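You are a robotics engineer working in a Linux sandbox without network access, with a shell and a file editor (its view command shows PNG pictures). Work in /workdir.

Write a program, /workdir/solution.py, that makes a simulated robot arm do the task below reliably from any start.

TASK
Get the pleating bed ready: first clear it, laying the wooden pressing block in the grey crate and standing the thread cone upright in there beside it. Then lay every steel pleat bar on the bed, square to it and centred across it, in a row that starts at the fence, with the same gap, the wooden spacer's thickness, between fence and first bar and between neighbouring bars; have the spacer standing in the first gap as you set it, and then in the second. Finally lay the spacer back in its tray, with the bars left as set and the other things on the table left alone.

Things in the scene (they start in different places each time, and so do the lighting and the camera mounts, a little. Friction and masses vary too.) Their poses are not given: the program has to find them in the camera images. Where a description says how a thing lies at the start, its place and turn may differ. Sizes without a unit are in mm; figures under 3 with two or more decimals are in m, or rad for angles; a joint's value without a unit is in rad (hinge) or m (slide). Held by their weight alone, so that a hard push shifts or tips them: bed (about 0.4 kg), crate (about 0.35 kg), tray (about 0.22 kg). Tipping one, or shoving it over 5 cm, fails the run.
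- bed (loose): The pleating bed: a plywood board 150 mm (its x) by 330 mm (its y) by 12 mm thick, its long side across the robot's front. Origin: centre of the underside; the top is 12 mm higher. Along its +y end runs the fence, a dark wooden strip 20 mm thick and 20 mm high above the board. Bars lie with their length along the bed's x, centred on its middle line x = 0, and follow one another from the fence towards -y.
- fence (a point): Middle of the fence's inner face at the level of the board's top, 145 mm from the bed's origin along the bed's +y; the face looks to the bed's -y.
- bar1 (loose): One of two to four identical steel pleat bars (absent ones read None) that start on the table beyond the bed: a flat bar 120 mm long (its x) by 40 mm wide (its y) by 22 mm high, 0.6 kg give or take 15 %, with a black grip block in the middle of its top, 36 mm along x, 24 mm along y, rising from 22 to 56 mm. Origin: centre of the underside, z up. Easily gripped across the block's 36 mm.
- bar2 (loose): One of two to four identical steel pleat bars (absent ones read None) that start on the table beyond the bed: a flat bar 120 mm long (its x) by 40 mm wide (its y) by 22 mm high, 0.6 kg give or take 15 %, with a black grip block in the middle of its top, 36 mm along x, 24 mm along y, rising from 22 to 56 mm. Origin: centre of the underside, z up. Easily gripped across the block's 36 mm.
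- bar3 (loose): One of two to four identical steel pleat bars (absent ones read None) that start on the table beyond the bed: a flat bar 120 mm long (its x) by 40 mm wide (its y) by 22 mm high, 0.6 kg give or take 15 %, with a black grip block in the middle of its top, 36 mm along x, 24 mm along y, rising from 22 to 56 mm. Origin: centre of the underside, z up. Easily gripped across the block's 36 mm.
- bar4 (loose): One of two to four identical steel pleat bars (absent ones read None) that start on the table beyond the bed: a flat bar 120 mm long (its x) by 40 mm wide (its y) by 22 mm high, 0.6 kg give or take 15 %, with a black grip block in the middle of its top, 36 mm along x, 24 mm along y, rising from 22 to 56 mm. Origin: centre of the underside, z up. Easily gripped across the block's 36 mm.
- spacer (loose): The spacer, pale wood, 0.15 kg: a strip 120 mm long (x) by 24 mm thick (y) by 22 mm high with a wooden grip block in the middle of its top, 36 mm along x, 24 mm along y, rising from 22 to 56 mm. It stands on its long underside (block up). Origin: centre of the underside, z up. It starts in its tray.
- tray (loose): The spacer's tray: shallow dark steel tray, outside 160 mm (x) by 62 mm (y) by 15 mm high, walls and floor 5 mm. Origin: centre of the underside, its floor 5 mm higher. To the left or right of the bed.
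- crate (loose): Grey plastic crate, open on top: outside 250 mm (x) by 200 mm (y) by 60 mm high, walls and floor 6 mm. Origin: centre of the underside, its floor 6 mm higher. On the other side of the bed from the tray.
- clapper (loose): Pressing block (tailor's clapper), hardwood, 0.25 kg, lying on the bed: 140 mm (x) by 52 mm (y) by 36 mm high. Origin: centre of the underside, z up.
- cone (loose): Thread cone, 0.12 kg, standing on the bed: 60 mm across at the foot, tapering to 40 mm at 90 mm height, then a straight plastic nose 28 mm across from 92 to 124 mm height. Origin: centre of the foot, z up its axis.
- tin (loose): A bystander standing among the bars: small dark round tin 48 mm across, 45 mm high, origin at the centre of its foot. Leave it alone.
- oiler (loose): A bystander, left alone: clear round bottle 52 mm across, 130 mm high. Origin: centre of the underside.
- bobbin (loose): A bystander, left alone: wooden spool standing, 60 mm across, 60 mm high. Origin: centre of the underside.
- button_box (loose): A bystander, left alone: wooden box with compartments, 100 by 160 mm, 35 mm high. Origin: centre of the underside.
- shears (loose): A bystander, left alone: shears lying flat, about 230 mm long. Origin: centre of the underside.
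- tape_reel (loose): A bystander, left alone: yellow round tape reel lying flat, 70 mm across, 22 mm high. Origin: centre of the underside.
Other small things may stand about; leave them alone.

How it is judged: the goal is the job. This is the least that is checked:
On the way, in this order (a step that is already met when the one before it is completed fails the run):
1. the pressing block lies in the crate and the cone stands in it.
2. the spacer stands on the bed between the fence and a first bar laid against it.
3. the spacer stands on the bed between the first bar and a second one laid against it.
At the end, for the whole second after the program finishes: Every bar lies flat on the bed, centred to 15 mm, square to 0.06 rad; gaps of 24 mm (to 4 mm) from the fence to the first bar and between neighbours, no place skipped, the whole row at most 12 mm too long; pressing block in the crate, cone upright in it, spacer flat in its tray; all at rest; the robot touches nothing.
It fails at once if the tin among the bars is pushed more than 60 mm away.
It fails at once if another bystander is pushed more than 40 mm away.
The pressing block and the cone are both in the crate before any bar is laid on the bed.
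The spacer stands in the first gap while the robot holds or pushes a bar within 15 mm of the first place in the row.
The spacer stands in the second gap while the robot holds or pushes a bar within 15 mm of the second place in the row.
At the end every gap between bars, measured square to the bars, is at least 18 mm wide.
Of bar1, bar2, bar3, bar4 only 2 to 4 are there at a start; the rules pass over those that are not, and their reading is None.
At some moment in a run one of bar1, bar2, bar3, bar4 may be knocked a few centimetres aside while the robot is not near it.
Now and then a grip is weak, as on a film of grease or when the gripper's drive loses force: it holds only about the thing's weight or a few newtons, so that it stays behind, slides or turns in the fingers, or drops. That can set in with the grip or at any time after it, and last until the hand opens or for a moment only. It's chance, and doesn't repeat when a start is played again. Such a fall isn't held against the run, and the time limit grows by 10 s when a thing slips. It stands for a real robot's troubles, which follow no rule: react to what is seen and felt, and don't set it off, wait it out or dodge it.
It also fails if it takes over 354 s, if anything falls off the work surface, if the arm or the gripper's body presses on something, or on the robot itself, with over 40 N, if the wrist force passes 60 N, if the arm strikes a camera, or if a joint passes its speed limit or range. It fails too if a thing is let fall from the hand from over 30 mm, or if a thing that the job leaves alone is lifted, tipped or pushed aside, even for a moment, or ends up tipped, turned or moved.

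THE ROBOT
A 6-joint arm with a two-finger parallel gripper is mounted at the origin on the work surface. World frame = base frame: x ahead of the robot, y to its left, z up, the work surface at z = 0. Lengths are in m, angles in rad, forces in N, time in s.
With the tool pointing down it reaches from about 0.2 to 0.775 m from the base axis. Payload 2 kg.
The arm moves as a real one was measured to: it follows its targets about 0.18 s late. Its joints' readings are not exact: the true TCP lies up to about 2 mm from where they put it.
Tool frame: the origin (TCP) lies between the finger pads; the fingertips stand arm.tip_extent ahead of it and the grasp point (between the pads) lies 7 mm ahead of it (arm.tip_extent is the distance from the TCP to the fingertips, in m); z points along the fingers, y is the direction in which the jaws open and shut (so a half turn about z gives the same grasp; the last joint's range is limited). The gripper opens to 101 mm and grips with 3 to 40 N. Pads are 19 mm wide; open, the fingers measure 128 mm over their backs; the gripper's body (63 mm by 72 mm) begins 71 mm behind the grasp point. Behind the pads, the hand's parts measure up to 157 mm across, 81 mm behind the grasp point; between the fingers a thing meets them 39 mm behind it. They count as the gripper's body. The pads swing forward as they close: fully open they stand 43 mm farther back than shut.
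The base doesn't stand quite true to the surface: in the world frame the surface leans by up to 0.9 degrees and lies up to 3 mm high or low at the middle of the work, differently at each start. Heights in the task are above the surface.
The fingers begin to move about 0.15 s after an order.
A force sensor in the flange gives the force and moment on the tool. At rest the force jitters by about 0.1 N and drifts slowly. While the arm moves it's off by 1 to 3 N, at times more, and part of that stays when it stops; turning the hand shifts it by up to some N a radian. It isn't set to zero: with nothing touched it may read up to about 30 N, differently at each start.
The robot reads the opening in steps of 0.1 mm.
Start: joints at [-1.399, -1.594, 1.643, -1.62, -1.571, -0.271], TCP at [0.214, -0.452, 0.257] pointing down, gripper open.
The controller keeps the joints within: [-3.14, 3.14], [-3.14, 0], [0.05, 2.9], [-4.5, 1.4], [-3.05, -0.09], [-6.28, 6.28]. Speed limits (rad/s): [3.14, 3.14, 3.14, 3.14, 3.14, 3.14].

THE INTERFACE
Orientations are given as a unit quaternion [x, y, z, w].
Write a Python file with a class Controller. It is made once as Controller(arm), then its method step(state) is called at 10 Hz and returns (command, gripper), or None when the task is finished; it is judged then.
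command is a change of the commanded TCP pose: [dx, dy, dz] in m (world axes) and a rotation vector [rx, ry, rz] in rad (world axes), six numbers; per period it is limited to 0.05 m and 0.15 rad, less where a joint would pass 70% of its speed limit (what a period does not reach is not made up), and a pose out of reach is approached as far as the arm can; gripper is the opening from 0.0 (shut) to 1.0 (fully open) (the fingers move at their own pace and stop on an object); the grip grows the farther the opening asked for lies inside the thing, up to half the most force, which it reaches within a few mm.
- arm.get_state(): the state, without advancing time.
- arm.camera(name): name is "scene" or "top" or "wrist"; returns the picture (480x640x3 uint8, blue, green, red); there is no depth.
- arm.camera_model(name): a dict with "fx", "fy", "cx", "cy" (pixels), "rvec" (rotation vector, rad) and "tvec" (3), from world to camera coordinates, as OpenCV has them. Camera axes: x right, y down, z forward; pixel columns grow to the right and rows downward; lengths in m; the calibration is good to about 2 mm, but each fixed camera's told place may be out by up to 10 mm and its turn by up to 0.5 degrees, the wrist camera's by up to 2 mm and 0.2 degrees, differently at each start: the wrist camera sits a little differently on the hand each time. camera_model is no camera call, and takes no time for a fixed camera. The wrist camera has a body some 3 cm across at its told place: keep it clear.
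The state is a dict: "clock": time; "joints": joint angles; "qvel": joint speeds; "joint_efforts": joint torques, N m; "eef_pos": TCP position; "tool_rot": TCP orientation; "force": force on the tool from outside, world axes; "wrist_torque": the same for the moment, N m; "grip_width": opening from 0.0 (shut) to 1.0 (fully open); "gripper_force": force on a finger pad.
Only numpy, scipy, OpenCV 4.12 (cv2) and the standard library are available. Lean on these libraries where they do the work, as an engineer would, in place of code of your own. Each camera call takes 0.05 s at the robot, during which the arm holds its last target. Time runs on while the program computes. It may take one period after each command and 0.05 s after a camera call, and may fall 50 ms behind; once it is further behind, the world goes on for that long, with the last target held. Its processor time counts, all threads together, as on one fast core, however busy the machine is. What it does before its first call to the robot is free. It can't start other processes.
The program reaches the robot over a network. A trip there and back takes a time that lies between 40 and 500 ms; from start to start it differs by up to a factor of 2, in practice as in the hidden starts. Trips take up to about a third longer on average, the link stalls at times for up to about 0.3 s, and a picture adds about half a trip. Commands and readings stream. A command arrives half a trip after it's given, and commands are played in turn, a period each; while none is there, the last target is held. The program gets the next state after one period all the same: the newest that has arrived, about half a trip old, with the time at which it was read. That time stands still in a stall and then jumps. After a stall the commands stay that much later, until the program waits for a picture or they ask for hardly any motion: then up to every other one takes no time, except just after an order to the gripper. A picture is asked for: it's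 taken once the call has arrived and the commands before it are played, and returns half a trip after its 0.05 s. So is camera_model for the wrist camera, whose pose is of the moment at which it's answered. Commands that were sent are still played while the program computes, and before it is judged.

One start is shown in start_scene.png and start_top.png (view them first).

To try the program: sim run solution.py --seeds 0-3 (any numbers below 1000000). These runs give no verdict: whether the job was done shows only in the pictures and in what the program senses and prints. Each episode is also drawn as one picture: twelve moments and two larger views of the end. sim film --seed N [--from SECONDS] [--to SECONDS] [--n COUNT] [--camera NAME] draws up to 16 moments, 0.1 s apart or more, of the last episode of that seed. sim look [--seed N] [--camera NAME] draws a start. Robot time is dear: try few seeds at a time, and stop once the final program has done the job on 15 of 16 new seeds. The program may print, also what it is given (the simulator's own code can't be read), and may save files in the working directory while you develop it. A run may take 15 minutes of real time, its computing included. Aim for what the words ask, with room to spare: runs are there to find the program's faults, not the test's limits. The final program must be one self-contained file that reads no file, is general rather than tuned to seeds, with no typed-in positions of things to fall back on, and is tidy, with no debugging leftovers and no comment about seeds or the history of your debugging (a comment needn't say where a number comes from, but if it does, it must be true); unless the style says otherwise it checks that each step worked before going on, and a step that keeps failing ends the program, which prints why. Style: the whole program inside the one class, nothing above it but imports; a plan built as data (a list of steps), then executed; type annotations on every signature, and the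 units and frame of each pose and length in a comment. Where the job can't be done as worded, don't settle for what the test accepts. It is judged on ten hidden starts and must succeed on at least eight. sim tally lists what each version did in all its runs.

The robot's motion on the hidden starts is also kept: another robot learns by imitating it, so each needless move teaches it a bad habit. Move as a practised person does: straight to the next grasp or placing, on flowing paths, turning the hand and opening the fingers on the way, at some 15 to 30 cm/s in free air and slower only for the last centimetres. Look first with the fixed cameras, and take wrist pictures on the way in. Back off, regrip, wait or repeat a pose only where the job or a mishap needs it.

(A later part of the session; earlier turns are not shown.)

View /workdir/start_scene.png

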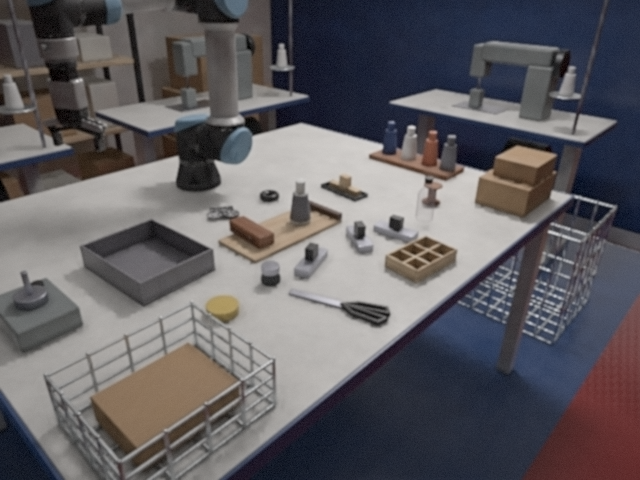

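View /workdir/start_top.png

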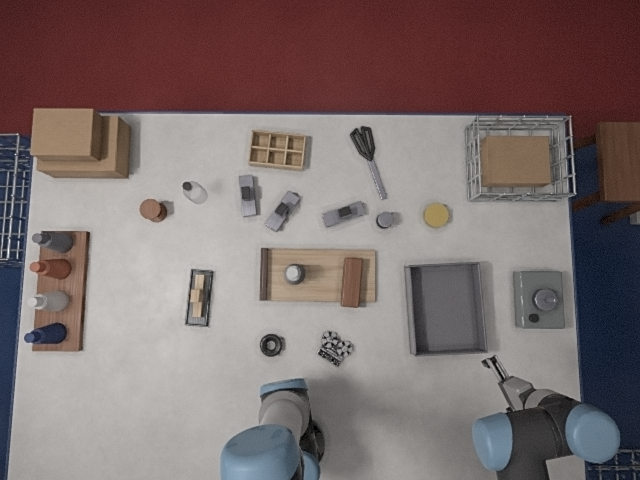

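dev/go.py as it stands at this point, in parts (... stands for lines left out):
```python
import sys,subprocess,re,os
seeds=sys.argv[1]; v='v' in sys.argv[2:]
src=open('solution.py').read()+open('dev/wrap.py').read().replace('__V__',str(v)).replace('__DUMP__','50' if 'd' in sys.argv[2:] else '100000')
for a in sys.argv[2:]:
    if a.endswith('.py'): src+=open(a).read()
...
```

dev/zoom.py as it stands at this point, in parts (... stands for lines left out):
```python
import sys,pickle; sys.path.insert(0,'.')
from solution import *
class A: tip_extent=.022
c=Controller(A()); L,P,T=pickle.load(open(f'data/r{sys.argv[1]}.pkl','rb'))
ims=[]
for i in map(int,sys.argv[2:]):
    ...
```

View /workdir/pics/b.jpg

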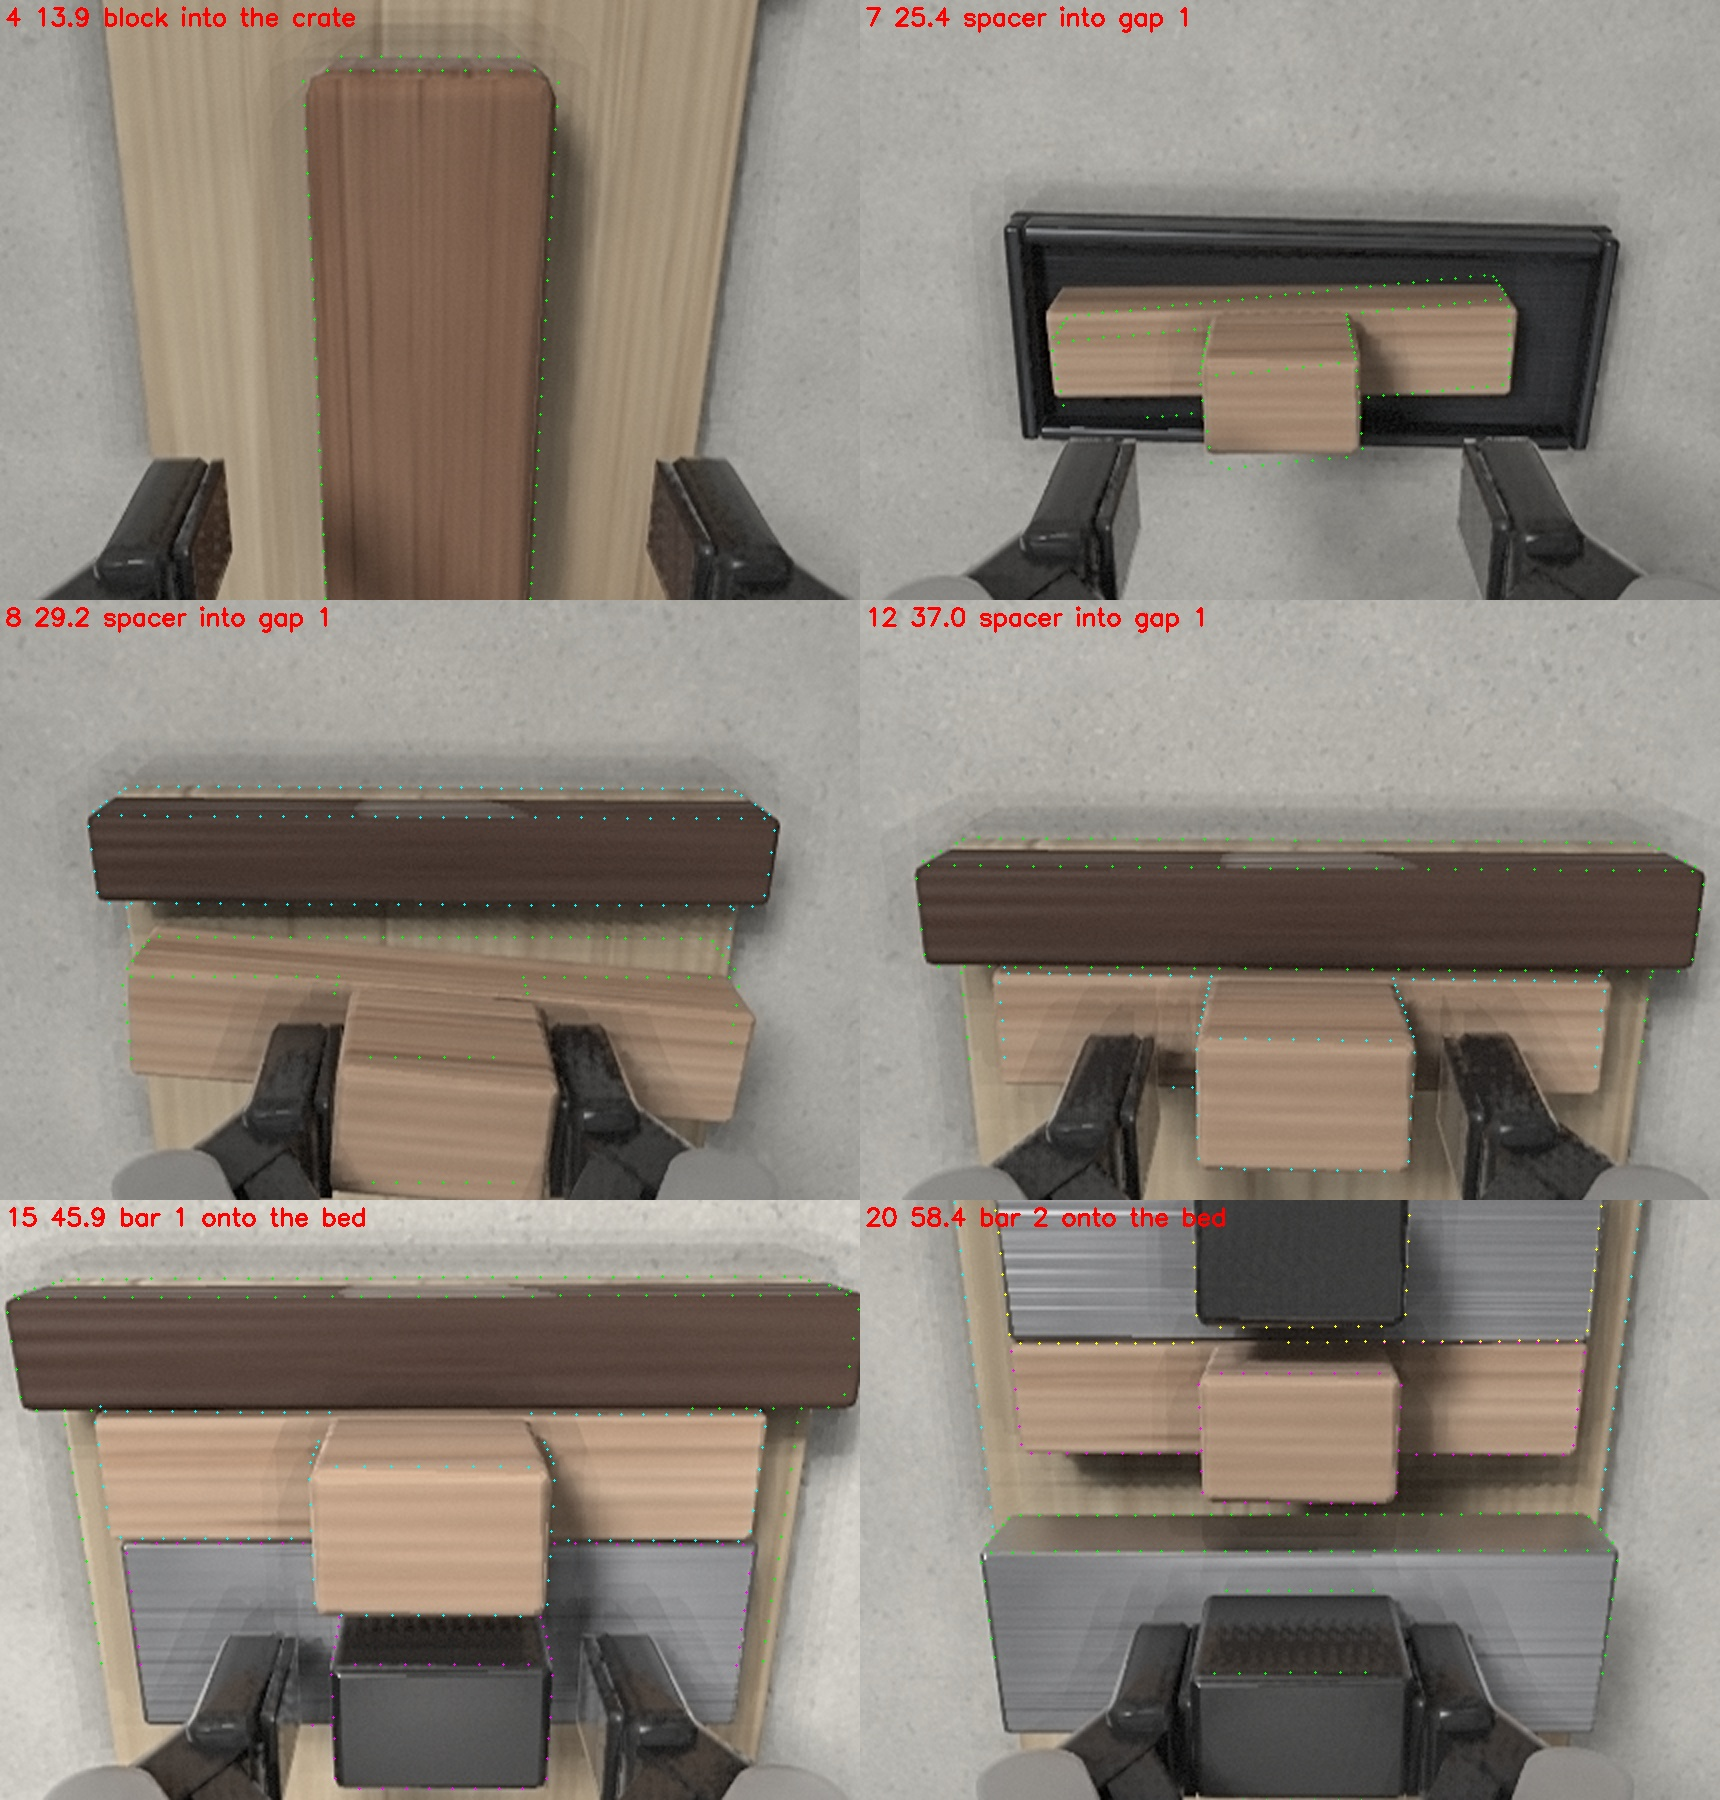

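```bash
cd /workdir; cat > dev/ed.py <<'E'
import re
class Ed:
    def __init__(s): s.t=open('/workdir/solution.py').read()
    def rep(s,a,b):
        assert s.t.count(a)==1,(s.t.count(a),a); s.t=s.t.replace(a,b)
    def fn(s,name,new,ind=4):
        p=' '*ind
        m=re.search(r'(?ms)^(%s@staticmethod\n)?%sdef %s\(.*?\n(?=\n {0,%d}\S|\Z)'%(p,p,name,ind),s.t); assert m,name
        s.t=s.t[:m.start()]+(new.strip('\n')+'\n' if new else '')+s.t[m.end()+(0 if new else 1):]
    def save(s): open('/workdir/solution.py','w').write(s.t)
E
cat > dev/e1.py <<'E'
from ed import Ed
e=Ed()
a=e.t.index("            gx, gy = (cv2.Sobel(self.tone"); b=e.t.index("            self.free = np.pad")
e.t=e.t[:a]+"            self.grains: dict[int, np.ndarray] = {}\n"+e.t[b:]
e.rep('''        def project(self''','''        def grain(self, pixels: float) -> np.ndarray:
            """Cosine and sine of twice the edge normals' angle at this coarseness, fading where edges are faint."""
            level = max(0, round(np.log2(pixels)))
            if level not in self.grains:
                tone = self.tone
                for _ in range(level):
                    tone = cv2.pyrDown(tone)
                gx, gy = (cv2.Sobel(tone, -1, *order, scale=1 / 8) for order in ((1, 0), (0, 1)))
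                xx, yy, xy = (cv2.transform(a, self.EMPHASIS[None] ** 2) for a in (gx * gx, gy * gy, gx * gy))
                energy = xx + yy + 0.035 ** 2
                self.grains[level] = cv2.merge([(xx - yy) / energy, 2 * xy / energy])
            return self.grains[level]

        def project(self''')
e.rep('''the maps that edges are looked for in."""
''','''the maps that edges are looked for in."""

        EMPHASIS = np.float32([1, 2, 2])  # weight of each tone channel in an edge
''')
e.rep("depth = np.maximum(depth, 1e-3)\n","depth = np.maximum(depth, 1e-3) * (len(self.tone) / len(layer))\n")
e.rep('''    # Points inside a dark part''','''    # Radii of the rounded edges, box by box, where they matter: mm.
    FILLETS = {"bed": [0.5, 1.0], "bar": [1.0, 2.0], "spacer": [1.0, 2.0], "clapper": [5.0]}
    # Points inside a dark part''')
e.rep("{kind: self.box_edges(boxes) for kind, boxes in self.boxes.items()}","{kind: self.box_edges(kind) for kind in self.boxes}")
e.fn('box_edges','''
    def box_edges(self, kind: str) -> list[np.ndarray]:
        """Points on the solid's edges, the edges' directions and outward diagonals, and their radii: own frame, m."""
        boxes = self.boxes[kind]
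        pitch = max(0.004, np.ptp(boxes[..., 0]) / 32)  # m
        ticks, unit, rows = (np.arange(-50, 50) + 0.5) * pitch, np.eye(3), []
        for n, axis, i, j in itertools.product(range(len(boxes)), range(3), (0, 1), (0, 1)):
            box, u, v = boxes[n], (axis + 1) % 3, (axis + 2) % 3
            stops = ticks[(ticks > box[0, axis] + 0.0015) & (ticks < box[1, axis] - 0.0015)]
            points = stops[:, None] * unit[axis] + box[i, u] * unit[u] + box[j, v] * unit[v]
            # Of the four quadrants round a line, one is solid at an outer edge and three at an inner one.
            probes = [(points + a * unit[u] + b * unit[v])[:, None] for a in (-1e-4, 1e-4) for b in (-1e-4, 1e-4)]
            solid = sum(((p > boxes[:, 0]) & (p < boxes[:, 1])).all(axis=2).any(axis=1) for p in probes)
            outward = (2 * i - 1) * unit[u] + (2 * j - 1) * unit[v]
            radius = self.FILLETS[kind][n] / 1000 if kind in self.FILLETS else 0.0
            rows += [np.r_[point, unit[axis], outward, radius] for point in points[solid == 1]]
            rows += [np.r_[point, unit[axis], np.zeros(4)] for point in points[solid == 3]]
        return np.hsplit(np.array(rows), [3, 6, 9])
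''')
e.fn('outline','''
    def outline(self, view: Controller.View, kind: str, pose: np.ndarray,
                others: Sequence[Controller.Thing]) -> tuple[np.ndarray, np.ndarray, np.ndarray]:
        """Points (world frame, m) on the solid's visible edges, their unit normals in the picture, and weights."""
        eye = view.pose[:3, 3]
        own_eye = (eye - pose[:3, 3]) @ pose[:3, :3]  # m, the solid's frame
        if kind in self.FRUSTUMS:
            points, along = self.round_edges(kind, own_eye)
            weights = np.ones(len(points))
        else:
            clear = ~self.hidden(kind, np.eye(4), own_eye, self.edges[kind][0], -2e-5)
            points, along, outward, radii = (column[clear] for column in self.edges[kind])
            across = np.cross(along, points - own_eye)
            across /= np.linalg.norm(across, axis=1, keepdims=True)
            # A bulge over 1 makes an edge part of the silhouette; the rest only part two faces and show less.
            bulge = np.sum(across * outward, axis=1, keepdims=True)
            contour = np.abs(bulge) >= 1
            points = points - radii * across * np.where(contour, bulge - np.sign(bulge), 0.3 * bulge)
            weights = np.where(contour[:, 0], 1.0, 0.25)
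        points, along = self.apply(pose, points), along @ pose[:3, :3].T
        tangents = (view.project(points + 1e-3 * along) - view.project(points)) / 1e-3
        lengths = np.linalg.norm(tangents, axis=1)
        keep = (view.read(view.free, points)[0] > 0) & (lengths > 0.35 * view.scale(pose[:3, 3]))
        for other in others:
            keep[keep] = ~self.hidden(other.kind, other.pose, eye, points[keep], -0.001)
        return points[keep], tangents[keep, ::-1] * [-1, 1] / lengths[keep, None], weights[keep]
''')
e.fn('find','''
    def find(self, view: Controller.View, kind: str, seeds: list[np.ndarray], reach: float, swing: float,
             others: Sequence[Controller.Thing] = (), rise: float = 1e-5) -> Controller.Thing:
        """The best match within reach (m) and swing (rad) of the seed poses, whose height is good to rise (m)."""
        if not seeds:
            return self.Thing(kind, np.eye(4))
        finest = max(0.001, 1 / view.scale(seeds[0][:3, 3]))  # m
        pitch = max(min(reach / 15, 0.008), finest)  # m
        ticks = np.arange(-round(reach / pitch), round(reach / pitch) + 1) * pitch
        shifts = np.stack(np.meshgrid(ticks, ticks, [0.0]), axis=-1).reshape(-1, 3)
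        turn = 1.5 * pitch / np.abs(self.boxes[kind]).max()  # rad
        poses = [self.frame(*seed[:3, 3], n * turn) @ self.frame(*-seed[:3, 3]) @ seed
                 for seed in seeds for n in range(-round(swing / turn), round(swing / turn) + 1)]
        fits = []
        for pose in self.search(view, kind, poses, shifts, pitch, others)[:4 if reach > 0.01 else 1]:
            if pitch > 1.5 * finest:
                fits.append(self.find(view, kind, [pose], 1.2 * pitch, min(0.6 * turn, swing), others, rise))
            else:
                fits.append(self.refine(view, kind, pose, np.eye(3), [0.003, 0.003, rise, 1e-4, 1e-4, 0.05], others))
        return max(fits, key=self.match_of)
''')
e.fn('search','''
    def search(self, view: Controller.View, kind: str, poses: list[np.ndarray], shifts: np.ndarray, pitch: float,
               others: Sequence[Controller.Thing]) -> list[np.ndarray]:
        """Each pose at its best shift (world frame, m; about pitch apart), the best match first."""
        scores = np.array([self.score(view, kind, pose, others, shifts, pitch) for pose in poses])
        return [self.frame(*shifts[scores[n].argmax()]) @ poses[n] for n in np.argsort(-scores.max(axis=1))]
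''')
e.rep('''    def score(self, view: Controller.View, grain: np.ndarray, kind: str, pose: np.ndarray,
              others: Sequence[Controller.Thing], shifts: np.ndarray = np.zeros((1, 3))) -> np.ndarray:''','''    def score(self, view: Controller.View, kind: str, pose: np.ndarray, others: Sequence[Controller.Thing],
              shifts: np.ndarray, pitch: float) -> np.ndarray:''')
e.rep('''        points, normals = self.outline(view, kind, pose, others)
        if len(points) < 20:
            return np''','''        points, normals, weights = self.outline(view, kind, pose, others)
        if len(points) < 20:
            return np''')
e.rep("weights = 1 / (np.sum(normals @ (normals.T @ normals) * normals, axis=1) + 0.1 * len(points))","weights /= np.sum(normals @ (normals.T * weights @ normals) * normals, axis=1) + 0.2 * weights.sum()\n        grain = view.grain(pitch * view.scale(points.mean(axis=0)))")
e.rep('''               others: Sequence[Controller.Thing]) -> np.ndarray:
        """Fit the''','''               others: Sequence[Controller.Thing]) -> Controller.Thing:
        """Fit the''')
e.rep("            points, normals = self.outline(view, kind, pose, others)","            points, normals, weights = self.outline(view, kind, pose, others)")
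e.rep("slopes.T * trust / (1 + ((offsets - slopes @ change) / tolerance) ** 2) ** 2 / 4","slopes.T * weights * trust / (1 + ((offsets - slopes @ change) / tolerance) ** 2) ** 2")
e.rep("span / np.arange(1, 5)","span / np.array([1, 1.5, 2, 2])")
e.rep('''                              pose[:3, 3] + axes @ change[:3])
        return pose''','''                              pose[:3, 3] + axes @ change[:3])
        return self.Thing(kind, pose, self.score(view, kind, pose, others, np.zeros((1, 3)), 0.001)[0])''')
e.rep("np.linalg.norm(profile[:, 2:] - profile[:, :-2], axis=2) / 3","np.linalg.norm((profile[:, 2:] - profile[:, :-2]) * view.EMPHASIS, axis=2) / 3")
e.rep("mid / (mid + 0.03)","mid / (mid + 0.1)")
e.fn('track','''
    def track(self, view: Controller.View, thing: Controller.Thing, reach: float = 0.006) -> bool:
        """Measure a resting thing anew, searching at least within reach (m); says whether it was seen."""
        base = None if thing.kind in self.FLOORS else self.base_at(thing.pose[:3, 3])
        expected, others = self.seat(thing.pose, base), self.others(thing)
        rise = 0.0004 if base and base.kind == "bed" else 0.002  # m
        seen = self.find(view, thing.kind, [expected], 0.0, 0.0, others, rise)
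        # A fit farther off has to be clearly better: a picture may leave one direction open.
        for radius in sorted({reach, 0.06}):
            if radius == reach or seen.match < self.SEEN:
                swing = 0.0 if thing.kind == "cone" else 0.02 if thing.kind in self.FLOORS else 12 * radius
                moved = self.find(view, thing.kind, [expected], radius, swing, others, rise)
                seen = moved if moved.match > seen.match + 0.04 else seen
        thing.match = seen.match
        if seen.match >= self.SEEN:
            thing.pose = seen.pose
            if not base:
                middle = self.outline(view, thing.kind, seen.pose, others)[0].mean(axis=0)  # m, world frame
                self.note_height(self.apply(seen.pose, self.apply(np.linalg.inv(seen.pose), middle) * [1, 1, 0]))
        return seen.match >= self.SEEN
''')
e.fn('floor_at','''
    def base_at(self, point: np.ndarray) -> Controller.Thing | None:
        """What a thing at a world position (m) lies on; None for the work surface."""
        for base in self.things:
            if base.kind in self.FLOORS:
                if np.all(np.abs(self.apply(np.linalg.inv(base.pose), point)[:2]) < self.boxes[base.kind][0, 1, :2]):
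                    return base
        return None
''')
e.fn('seat','''
    def seat(self, pose: np.ndarray, base: Controller.Thing | None) -> np.ndarray:
        """The pose (world frame, m) at the same place and yaw that stands on the base, or on the surface."""
        x, y = pose[:2, 3]
        if base:
            x, y, _ = self.apply(np.linalg.inv(base.pose), np.array([x, y, base.pose[2, 3]]))
            return base.pose @ self.frame(x, y, self.FLOORS[base.kind], self.yaw_of(pose) - self.yaw_of(base.pose))
        lean = Rotation.from_rotvec([self.surface[1], -self.surface[0], 0])
        return self.rigid(lean, [x, y, self.surface @ [x, y, 1]]) @ self.frame(yaw=self.yaw_of(pose))
''')
e.fn('track_base','''
    def track_base(self, view: Controller.View, base: Controller.Thing | None, skip: Controller.Thing) -> None:
        """Measure a base and what lies in plain view on the bed, bar one thing; the rest moves with the base."""
        if not base:
            return
        riders = [t for t in self.things if t.kind in self.GRASPS and t is not skip and self.base_at(t.pose[:3, 3]) is base]
        before = base.pose
        self.track(view, base, 0.01)
        for thing in riders:
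            thing.pose = base.pose @ self.relative(before, thing.pose)
        for thing in riders:
            if base.kind == "bed" and view.read(view.free, self.apply(thing.pose, self.edges[thing.kind][0])).mean() > 0.7:
                self.track(view, thing)
''')
e.t=e.t.replace("self.track_base(view, step)","self.track_base(view, step.base, step.thing)")
e.rep('''            self.register(view)
''','''            self.register(view)
        self.track_base(view, self.base_at(thing.pose[:3, 3]), thing)
''')
e.fn('track_held','''
    def track_held(self, view: Controller.View) -> None:
        """Measure how the thing sits in the hand; it may have slid down or turned between the pads."""
        thing, tool = self.held, self.tool_pose()
        axes = tool[:3, :3]
        fits = []
        for axis, angles, shifts, spread in (  # tool frame; shifts in mm, spreads in m and rad
                ("z", np.linspace(-0.06, 0.06, 5), np.mgrid[-3:3:7j, -4:4:9j, 0:1], [0.002, 0.003, 0.001, 0.004, 0.004, 0.03]),
                ("y", np.linspace(-0.6, 0.6, 13), np.mgrid[-6:6:9j, -3:3:5j, -3:27:13j], [0.004, 0.003, 0.004, 0.01, 0.1, 0.03])):
            poses = [tool @ self.rigid(Rotation.from_euler(axis, angle), np.zeros(3)) @ self.in_hand for angle in angles]
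            for pose in self.search(view, thing.kind, poses, shifts.reshape(3, -1).T @ axes.T / 1000, 0.001, [])[:2]:
                fits.append(self.refine(view, thing.kind, pose, axes, spread, []))
        firm, slipped = max(fits[:2], key=self.match_of), max(fits[2:], key=self.match_of)
        best = slipped if slipped.match > firm.match + 0.06 else firm
        thing.pose, thing.match, self.in_hand = best.pose, best.match, self.relative(tool, best.pose)
''')
e.rep('''        return [t for t in self.things if t is not thing and t.kind in self.GRASPS
                and self.distance(thing, t.pose[None, :3, 3])[0] < 0.09]''','''        return [t for t in self.things if t is not thing
                and min(self.distance(thing, t.pose[None, :3, 3])[0], self.distance(t, thing.pose[None, :3, 3])[0]) < 0.07]''')
e.rep("The loose things near enough","The things near enough")
e.rep("pad = [(0.010, y, z) for y in (half, half + 0.014) for z in (tip, tip - 0.045)]","pad = [(0.008, y, z) for y in (half + 0.001, half + 0.012) for z in (tip, tip - 0.045)]")
e.rep('''[(0.016, y, z) for y, z in ((half + 0.002, tip - 0.034), (half + 0.027, tip - 0.036),
                                            (half + 0.027, tip - 0.06), (0.04, -0.09), (0.002, -0.085))]''','''[(0.013, y, z) for y, z in ((half + 0.002, tip - 0.045), (half + 0.026, tip - 0.045),
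                                            (half + 0.026, tip - 0.06), (0.034, -0.09), (0.004, -0.085))]''')
e.save()
E
cd dev; python3 e1.py; cd ..
cat > dev/replay.py <<'E'
import sys,pickle; sys.path.insert(0,'.')
exec(open('solution.py').read()+open('dev/wrap.py').read().replace('__V__','True').replace('__DUMP__','1000000'))
cv2.setNumThreads(1)
class A: tip_extent=.022; camera_model=get_state=None
L,P,T=pickle.load(open(f'data/r{sys.argv[1]}.pkl','rb')); c=Controller(A())
ids=[int(a) for a in sys.argv[2:]] or range(2,len(P))
for i in ids:
    p=P[i]
    if p['pose'][2,3]>.9: continue
    c.state=p['state']; c.neutral=p['neutral']; c.surface=p['surface']; c.things=[c.Thing(k,t,1.) for k,t in p['things']]
    c.note_height=lambda *a:None
    c.arm.camera=lambda n:p['im']; c.arm.im=p['im']; c.arm.get_state=lambda:p['state']; c.wrist_model=p['model']; c.mount=c.relative(c.tool_pose(),p['pose']); c.stance=c.stance_of(c.tool_pose())
    v=c.wrist_view(); print(i,p['phase'])
    held=[l for l in L if l[0]['clock']<p['t']][-2][4]
    t=min([t for t in c.things if t.kind in c.GRASPS],key=lambda t:np.linalg.norm(t.pose[:2,3]-c.state['eef_pos'][:2]))
    if held: c.held=t; c.in_hand=c.relative(c.rigid(Rotation.from_quat([l for l in L if l[0]['clock']<p['t']][-1][0]['tool_rot']),[l for l in L if l[0]['clock']<p['t']][-1][0]['eef_pos']),t.pose); t.pose=c.tool_pose()@c.in_hand; c.track_held(v)
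    else: c.held=None
    c.track_base(v,c.base_at(t.pose[:3,3]),t)
    if not held: c.track(v,t,.06 if c.state['eef_pos'][2]-t.pose[2,3]>c.GRASPS[t.kind][0]+.03 else .006)
    bed=c.all_of('bed')[0]
    if c.base_at(t.pose[:3,3]) is bed: print('        BED',(bed.pose@[0,.145,0,1]*1e3)[:3].round(1),'%.3f'%c.yaw_of(bed.pose),[(k,(c.relative(bed.pose,q)[:3,3]*1e3).round(1).tolist()) for k,q,m in c.P[-1]['fits'] if k!='bed'])
    p['fits']=c.P[-1]['fits']; p['free']=v.free
pickle.dump((L,P,T),open('data/r9999.pkl','wb'))
E
export OMP_NUM_THREADS=1; python3 dev/replay.py 0 $(seq 2 26); python3 dev/zoom.py 9999 4 7 8 12 15 25; python3 dev/t1.py
```

View /workdir/pics/b.jpg

```text
2 cone into the crate
8.1    held cone 0.58 [ -3.1  -2.  -14.8] [ 0.007  0.017 -0.001] settle 0.0 cpu 0.04
8.1    track crate 0.79 [-2.  -3.6 -2. ] -0.015 cpu 0.02
3 cone into the crate
10.7    track crate 0.73 [-1.5 -0.  -2.6] 0.000 cpu 0.02
10.7    track cone 0.65 [ 1.5 -2.5  2.2] -0.000 cpu 0.01
4 block into the crate
13.9    track bed 0.91 [-0.3  0.   0.8] -0.008 cpu 0.01
13.9    track clapper 0.83 [-1.   0.4  0.6] -0.003 cpu 0.05
        BED [494.6 125.5   1.6] -0.110 [('clapper', [1.1, 42.3, 11.9])]
5 block into the crate
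18.3    held clapper 0.88 [ -0.8  -3.6 -12.1] [ 0.001  0.03  -0.01 ] settle 0.0 cpu 0.02
18.3    track crate 0.62 [ 2.4  0.1 -3.7] -0.007 cpu 0.02
6 block into the crate
21.9    track crate 0.77 [ 1.  -2.9 -2.2] 0.001 cpu 0.02
21.9    track clapper 0.91 [ 1.  -0.5  5. ] 0.004 cpu 0.01
7 spacer into gap 1
25.4    track tray 0.79 [ 2.8  2.  -2.6] -0.020 cpu 0.02
25.4    track spacer 0.82 [-2.  -5.5  5. ] 0.002 cpu 0.05
8 spacer into gap 1
29.2    held spacer 0.31 [ 3.  -2.6  0.1] [ 0.     0.    -0.058] settle 0.0 cpu 0.03
29.2    track bed 0.79 [-0.8 -3.9  1. ] -0.008 cpu 0.01
        BED [493.7 121.7   1.7] -0.110 [('spacer', [-6.5, 143.8, 69.9])]
9 spacer into gap 1
31.7    track bed 0.90 [-0.   3.   2.6] -0.010 cpu 0.01
31.7    track spacer 0.73 [ 1.6 -0.4  4.2] -0.062 cpu 0.01
        BED [494.8 124.2   3.1] -0.118 [('spacer', [0.5, 129.7, 12.3])]
10 spacer into gap 1
32.7    track bed 0.86 [-0.   0.4  1.5] -0.002 cpu 0.01
32.7    track spacer 0.70 [-0.3  2.3  3.4] -0.037 cpu 0.05
        BED [494.9 124.3   3.6] -0.121 [('spacer', [0.4, 129.7, 12.1])]
11 spacer into gap 1
35.6    held spacer 0.76 [  1.1   1.8 -11.3] [ 0.003 -0.001 -0.026] settle 0.0 cpu 0.02
35.6    track bed 0.79 [0.1 0.5 0.7] -0.003 cpu 0.01
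        BED [495.1 124.3   2.8] -0.122 [('spacer', [0.9, 125.0, 45.1])]
12 spacer into gap 1
37.0    track bed 0.87 [-0.4  2.5  2.2] -0.014 cpu 0.01
37.0    track spacer 0.73 [-0.8  2.4 -1.2] -0.020 cpu 0.01
        BED [496.5 126.2   3.5] -0.133 [('spacer', [-1.3, 132.1, 12.0])]
13 bar 1 onto the bed
39.4    track bar 0.81 [ 0.6 -5.7 -1.8] -0.049 cpu 0.06
14 bar 1 onto the bed
43.6    held bar 0.80 [ -1.5   6.7 -17.3] [-0.006 -0.001  0.004] settle 0.0 cpu 0.03
43.6    track bed 0.92 [0.2 0.2 0. ] -0.003 cpu 0.01
43.6    track spacer 0.81 [-0.3  1.5  3.2] 0.000 cpu 0.01
        BED [497.2 126.2   2.9] -0.134 [('bar', [0.1, 94.1, 47.4]), ('spacer', [-1.6, 132.4, 12.1])]
15 bar 1 onto the bed
45.9    track bed 0.90 [0.1 0.5 1.3] 0.002 cpu 0.02
45.9    track spacer 0.75 [0.  0.4 1.5] 0.015 cpu 0.01
45.9    track bar 0.69 [-0.1  0.9  2.6] 0.000 cpu 0.02
        BED [497.  126.7   3.6] -0.131 [('spacer', [-1.7, 132.4, 12.2]), ('bar', [0.0, 100.2, 11.9])]
16 spacer into gap 2
47.1    track bed 0.86 [0.2 1.4 2.9] -0.003 cpu 0.02
47.1    track bar 0.71 [-1.2  0.9 -0.5] -0.000 cpu 0.01
47.1    track spacer 0.72 [-0.7 -0.   0.1] 0.000 cpu 0.05
        BED [496.7 127.5   3.3] -0.133 [('bar', [-0.0, 100.5, 11.9]), ('spacer', [-1.8, 132.1, 12.1])]
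17 spacer into gap 2
50.2    held spacer 0.78 [  1.3  -5.6 -21.6] [ 0.002 -0.003  0.006] settle 0.0 cpu 0.02
50.2    track bed 0.88 [1.4 0.6 2. ] -0.001 cpu 0.01
50.2    track bar 0.87 [-1.1  1.1 -0.4] 0.004 cpu 0.02
        BED [497.5 126.6   2.5] -0.131 [('spacer', [-0.1, 55.5, 43.7]), ('bar', [0.1, 100.7, 11.9])]
18 spacer into gap 2
52.6    track bed 0.92 [ 0.3 -1.3  1.3] 0.005 cpu 0.01
52.6    track bar 0.82 [0.1 2.  1. ] -0.002 cpu 0.02
52.6    track spacer 0.62 [-0.3  0.8  1.3] 0.003 cpu 0.01
        BED [497.2 126.6   3.3] -0.130 [('bar', [0.0, 101.1, 12.1]), ('spacer', [0.0, 69.0, 12.0])]
19 bar 2 onto the bed
54.5    track bar 0.79 [ 0.6 -3.8  0.6] -0.013 cpu 0.06
20 bar 2 onto the bed
58.4    held bar 0.82 [ -0.6   2.8 -12.7] [-0.002 -0.002  0.007] settle 0.0 cpu 0.03
58.4    track bed 0.91 [0.5 0.  0.3] -0.003 cpu 0.01
58.4    track spacer 0.83 [-0.   1.7  2. ] 0.008 cpu 0.01
58.4    track bar 0.89 [-0.1  0.6 -0.5] 0.008 cpu 0.02
        BED [497.9 126.5   2.6] -0.132 [('bar', [0.2, 28.7, 48.0]), ('spacer', [0.1, 69.3, 12.1]), ('bar', [0.2, 101.4, 11.9])]
21 bar 2 onto the bed
60.1    track bed 0.93 [-0.1  0.   0.9] 0.001 cpu 0.01
60.1    track spacer 0.76 [-0.  -0.2  0.6] 0.005 cpu 0.01
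60.1    track bar 0.89 [0.1 0.1 0.5] -0.002 cpu 0.02
60.1    track bar 0.69 [-0.2 -0.1 -0.2] -0.004 cpu 0.02
        BED [497.6 126.6   3.1] -0.130 [('spacer', [-0.0, 68.9, 12.1]), ('bar', [-0.0, 101.3, 12.1]), ('bar', [-0.0, 36.8, 12.2])]
22 bar 3 onto the bed
62.4    track bar 0.70 [  0.8 -11.8   1.9] -0.273 cpu 0.07
23 bar 3 onto the bed
69.1    held bar 0.50 [  1.6 -16.7  -5.6] [-0.476  0.018 -0.046] settle 0.0 cpu 0.03
69.1    track bed 0.88 [ 1.   0.  -0.9] -0.001 cpu 0.01
69.1    track bar 0.93 [0.  1.1 0.9] 0.005 cpu 0.02
        BED [498.4 124.    1.6] -0.132 [('bar', [1.5, -47.6, 61.9]), ('bar', [0.0, 39.8, 12.0])]
24 bar 3 onto the bed
70.8    track bed 0.93 [-0.2 -0.   1.3] 0.004 cpu 0.02
70.8    track bar 0.92 [-0.1 -0.2 -0.6] 0.007 cpu 0.02
70.8    track bar 0.75 [-0.  -0.1  0.3] 0.005 cpu 0.02
        BED [497.8 125.2   2.4] -0.128 [('bar', [0.0, 38.8, 12.5]), ('bar', [-0.0, -25.1, 12.2])]
25 bar 4 onto the bed
73.0    track bar 0.77 [-0.9 52.7  0.7] -0.015 cpu 0.07
26 bar 4 onto the bed
77.7    held bar 0.78 [  0.3   5.8 -14.8] [-0.035 -0.001 -0.016] settle 0.0 cpu 0.03
77.7    track bed 0.90 [ 1.2  1.5 -0.4] 0.002 cpu 0.01
77.7    track bar 0.94 [-0.1 -0.6  0.7] -0.001 cpu 0.02
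        BED [499.3 126.4   1.5] -0.131 [('bar', [-0.6, -92.9, 47.6]), ('bar', [0.2, -26.3, 11.8])]
0 1.47 bed 0.83 | clapper 0.79 | cone 0.71 | spacer 0.72 | tray 0.78 | crate 0.72 0.72 0.72 0.71 0.71 | bar 0.70 0.61 0.58 0.54 0.27 0.26 | oiler 0.68 4
1 1.25 bed 0.85 | clapper 0.83 | cone 0.71 | spacer 0.78 | tray 0.87 | crate 0.84 0.84 0.83 0.83 0.83 | bar 0.66 0.66 0.34 0.25 0.25 0.22 | oiler 0.69 2
2 1.40 bed 0.82 | clapper 0.81 | cone 0.73 | spacer 0.85 | tray 0.92 | crate 0.78 0.78 0.57 0.54 0.53 | bar 0.70 0.64 0.43 0.26 0.25 0.25 | oiler 0.72 3
3 1.55 bed 0.77 | clapper 0.65 | cone 0.80 | spacer 0.74 | tray 0.80 | crate 0.69 0.69 0.66 0.52 0.38 | bar 0.66 0.65 0.55 0.48 0.26 0.24 | oiler 0.69 4
4 1.12 bed 0.84 | clapper 0.81 | cone 0.77 | spacer 0.72 | tray 0.87 | crate 0.78 0.78 0.78 0.78 0.55 | bar 0.75 0.66 0.66 0.63 0.35 0.24 | oiler 0.65 4
5 1.36 bed 0.84 | clapper 0.70 | cone 0.73 | spacer 0.80 | tray 0.89 | crate 0.65 0.65 0.65 0.55 0.50 | bar 0.79 0.77 0.31 0.23 0.22 0.21 | oiler 0.71 2
6 1.08 bed 0.86 | clapper 0.80 | cone 0.68 | spacer 0.79 | tray 0.79 | crate 0.75 0.75 0.75 0.73 0.69 | bar 0.64 0.62 0.53 0.52 0.31 0.25 | oiler 0.69 4
7 1.40 bed 0.85 | clapper 0.71 | cone 0.77 | spacer 0.66 | tray 0.80 | crate 0.80 0.80 0.79 0.78 0.43 | bar 0.68 0.56 0.48 0.32 0.23 0.22 | oiler 0.68 3
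8 1.03 bed 0.85 | clapper 0.69 | cone 0.84 | spacer 0.70 | tray 0.85 | crate 0.75 0.75 0.74 0.74 0.74 | bar 0.70 0.69 0.30 0.27 0.25 0.21 | oiler 0.74 2
9 1.13 bed 0.82 | clapper 0.82 | cone 0.66 | spacer 0.77 | tray 0.92 | crate 0.73 0.73 0.73 0.65 0.58 | bar 0.73 0.58 0.38 0.23 0.22 0.21 | oiler 0.67 2
10 1.10 bed 0.79 | clapper 0.75 | cone 0.68 | spacer 0.71 | tray 0.70 | crate 0.69 0.69 0.68 0.68 0.40 | bar 0.72 0.67 0.67 0.29 0.26 0.22 | oiler 0.64 3
11 0.90 bed 0.85 | clapper 0.74 | cone 0.71 | spacer 0.75 | tray 0.90 | crate 0.83 0.83 0.82 0.76 0.51 | bar 0.60 0.60 0.27 0.22 0.21 0.21 | oiler 0.66 2
12 1.42 bed 0.84 | clapper 0.80 | cone 0.79 | spacer 0.81 | tray 0.92 | crate 0.65 0.65 0.54 0.54 0.42 | bar 0.57 0.51 0.49 0.34 0.31 0.29 | oiler 0.60 3
13 1.41 bed 0.82 | clapper 0.75 | cone 0.71 | spacer 0.56 | tray 0.71 | crate 0.73 0.73 0.73 0.73 0.73 | bar 0.60 0.56 0.51 0.29 0.26 0.25 | oiler 0.66 3
14 1.43 bed 0.82 | clapper 0.71 | cone 0.70 | spacer 0.84 | tray 0.88 | crate 0.76 0.76 0.76 0.65 0.53 | bar 0.64 0.63 0.52 0.46 0.25 0.23 | oiler 0.72 4
15 0.90 bed 0.84 | clapper 0.76 | cone 0.78 | spacer 0.75 | tray 0.76 | crate 0.69 0.69 0.69 0.67 0.59 | bar 0.65 0.53 0.48 0.19 0.18 0.17 | oiler 0.67 3
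16 1.13 bed 0.84 | clapper 0.77 | cone 0.71 | spacer 0.84 | tray 0.89 | crate 0.72 0.72 0.71 0.55 0.54 | bar 0.65 0.61 0.60 0.53 0.29 0.25 | oiler 0.67 4
17 1.17 bed 0.81 | clapper 0.70 | cone 0.71 | spacer 0.81 | tray 0.92 | crate 0.74 0.74 0.72 0.69 0.50 | bar 0.73 0.63 0.48 0.29 0.23 0.19 | oiler 0.71 3
18 1.34 bed 0.82 | clapper 0.77 | cone 0.80 | spacer 0.79 | tray 0.91 | crate 0.74 0.74 0.74 0.73 0.52 | bar 0.66 0.65 0.38 0.21 0.21 0.21 | oiler 0.67 2
19 1.03 bed 0.77 | clapper 0.77 | cone 0.72 | spacer 0.71 | tray 0.80 | crate 0.80 0.80 0.80 0.80 0.63 | bar 0.66 0.54 0.33 0.28 0.22 0.21 | oiler 0.68 2
20 1.29 bed 0.79 | clapper 0.83 | cone 0.80 | spacer 0.67 | tray 0.76 | crate 0.78 0.78 0.78 0.77 0.61 | bar 0.71 0.66 0.63 0.61 0.21 0.20 | oiler 0.71 4
21 1.21 bed 0.83 | clapper 0.76 | cone 0.68 | spacer 0.77 | tray 0.90 | crate 0.66 0.66 0.66 0.65 0.39 | bar 0.55 0.53 0.25 0.24 0.23 0.21 | oiler 0.70 2
22 1.57 bed 0.82 | clapper 0.78 | cone 0.70 | spacer 0.68 | tray 0.79 | crate 0.80 0.80 0.80 0.80 0.50 | bar 0.67 0.67 0.58 0.49 0.28 0.26 | oiler 0.68 4
23 1.15 bed 0.85 | clapper 0.81 | cone 0.79 | spacer 0.78 | tray 0.85 | crate 0.70 0.70 0.66 0.64 0.60 | bar 0.61 0.58 0.31 0.25 0.25 0.23 | oiler 0.76 2
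```

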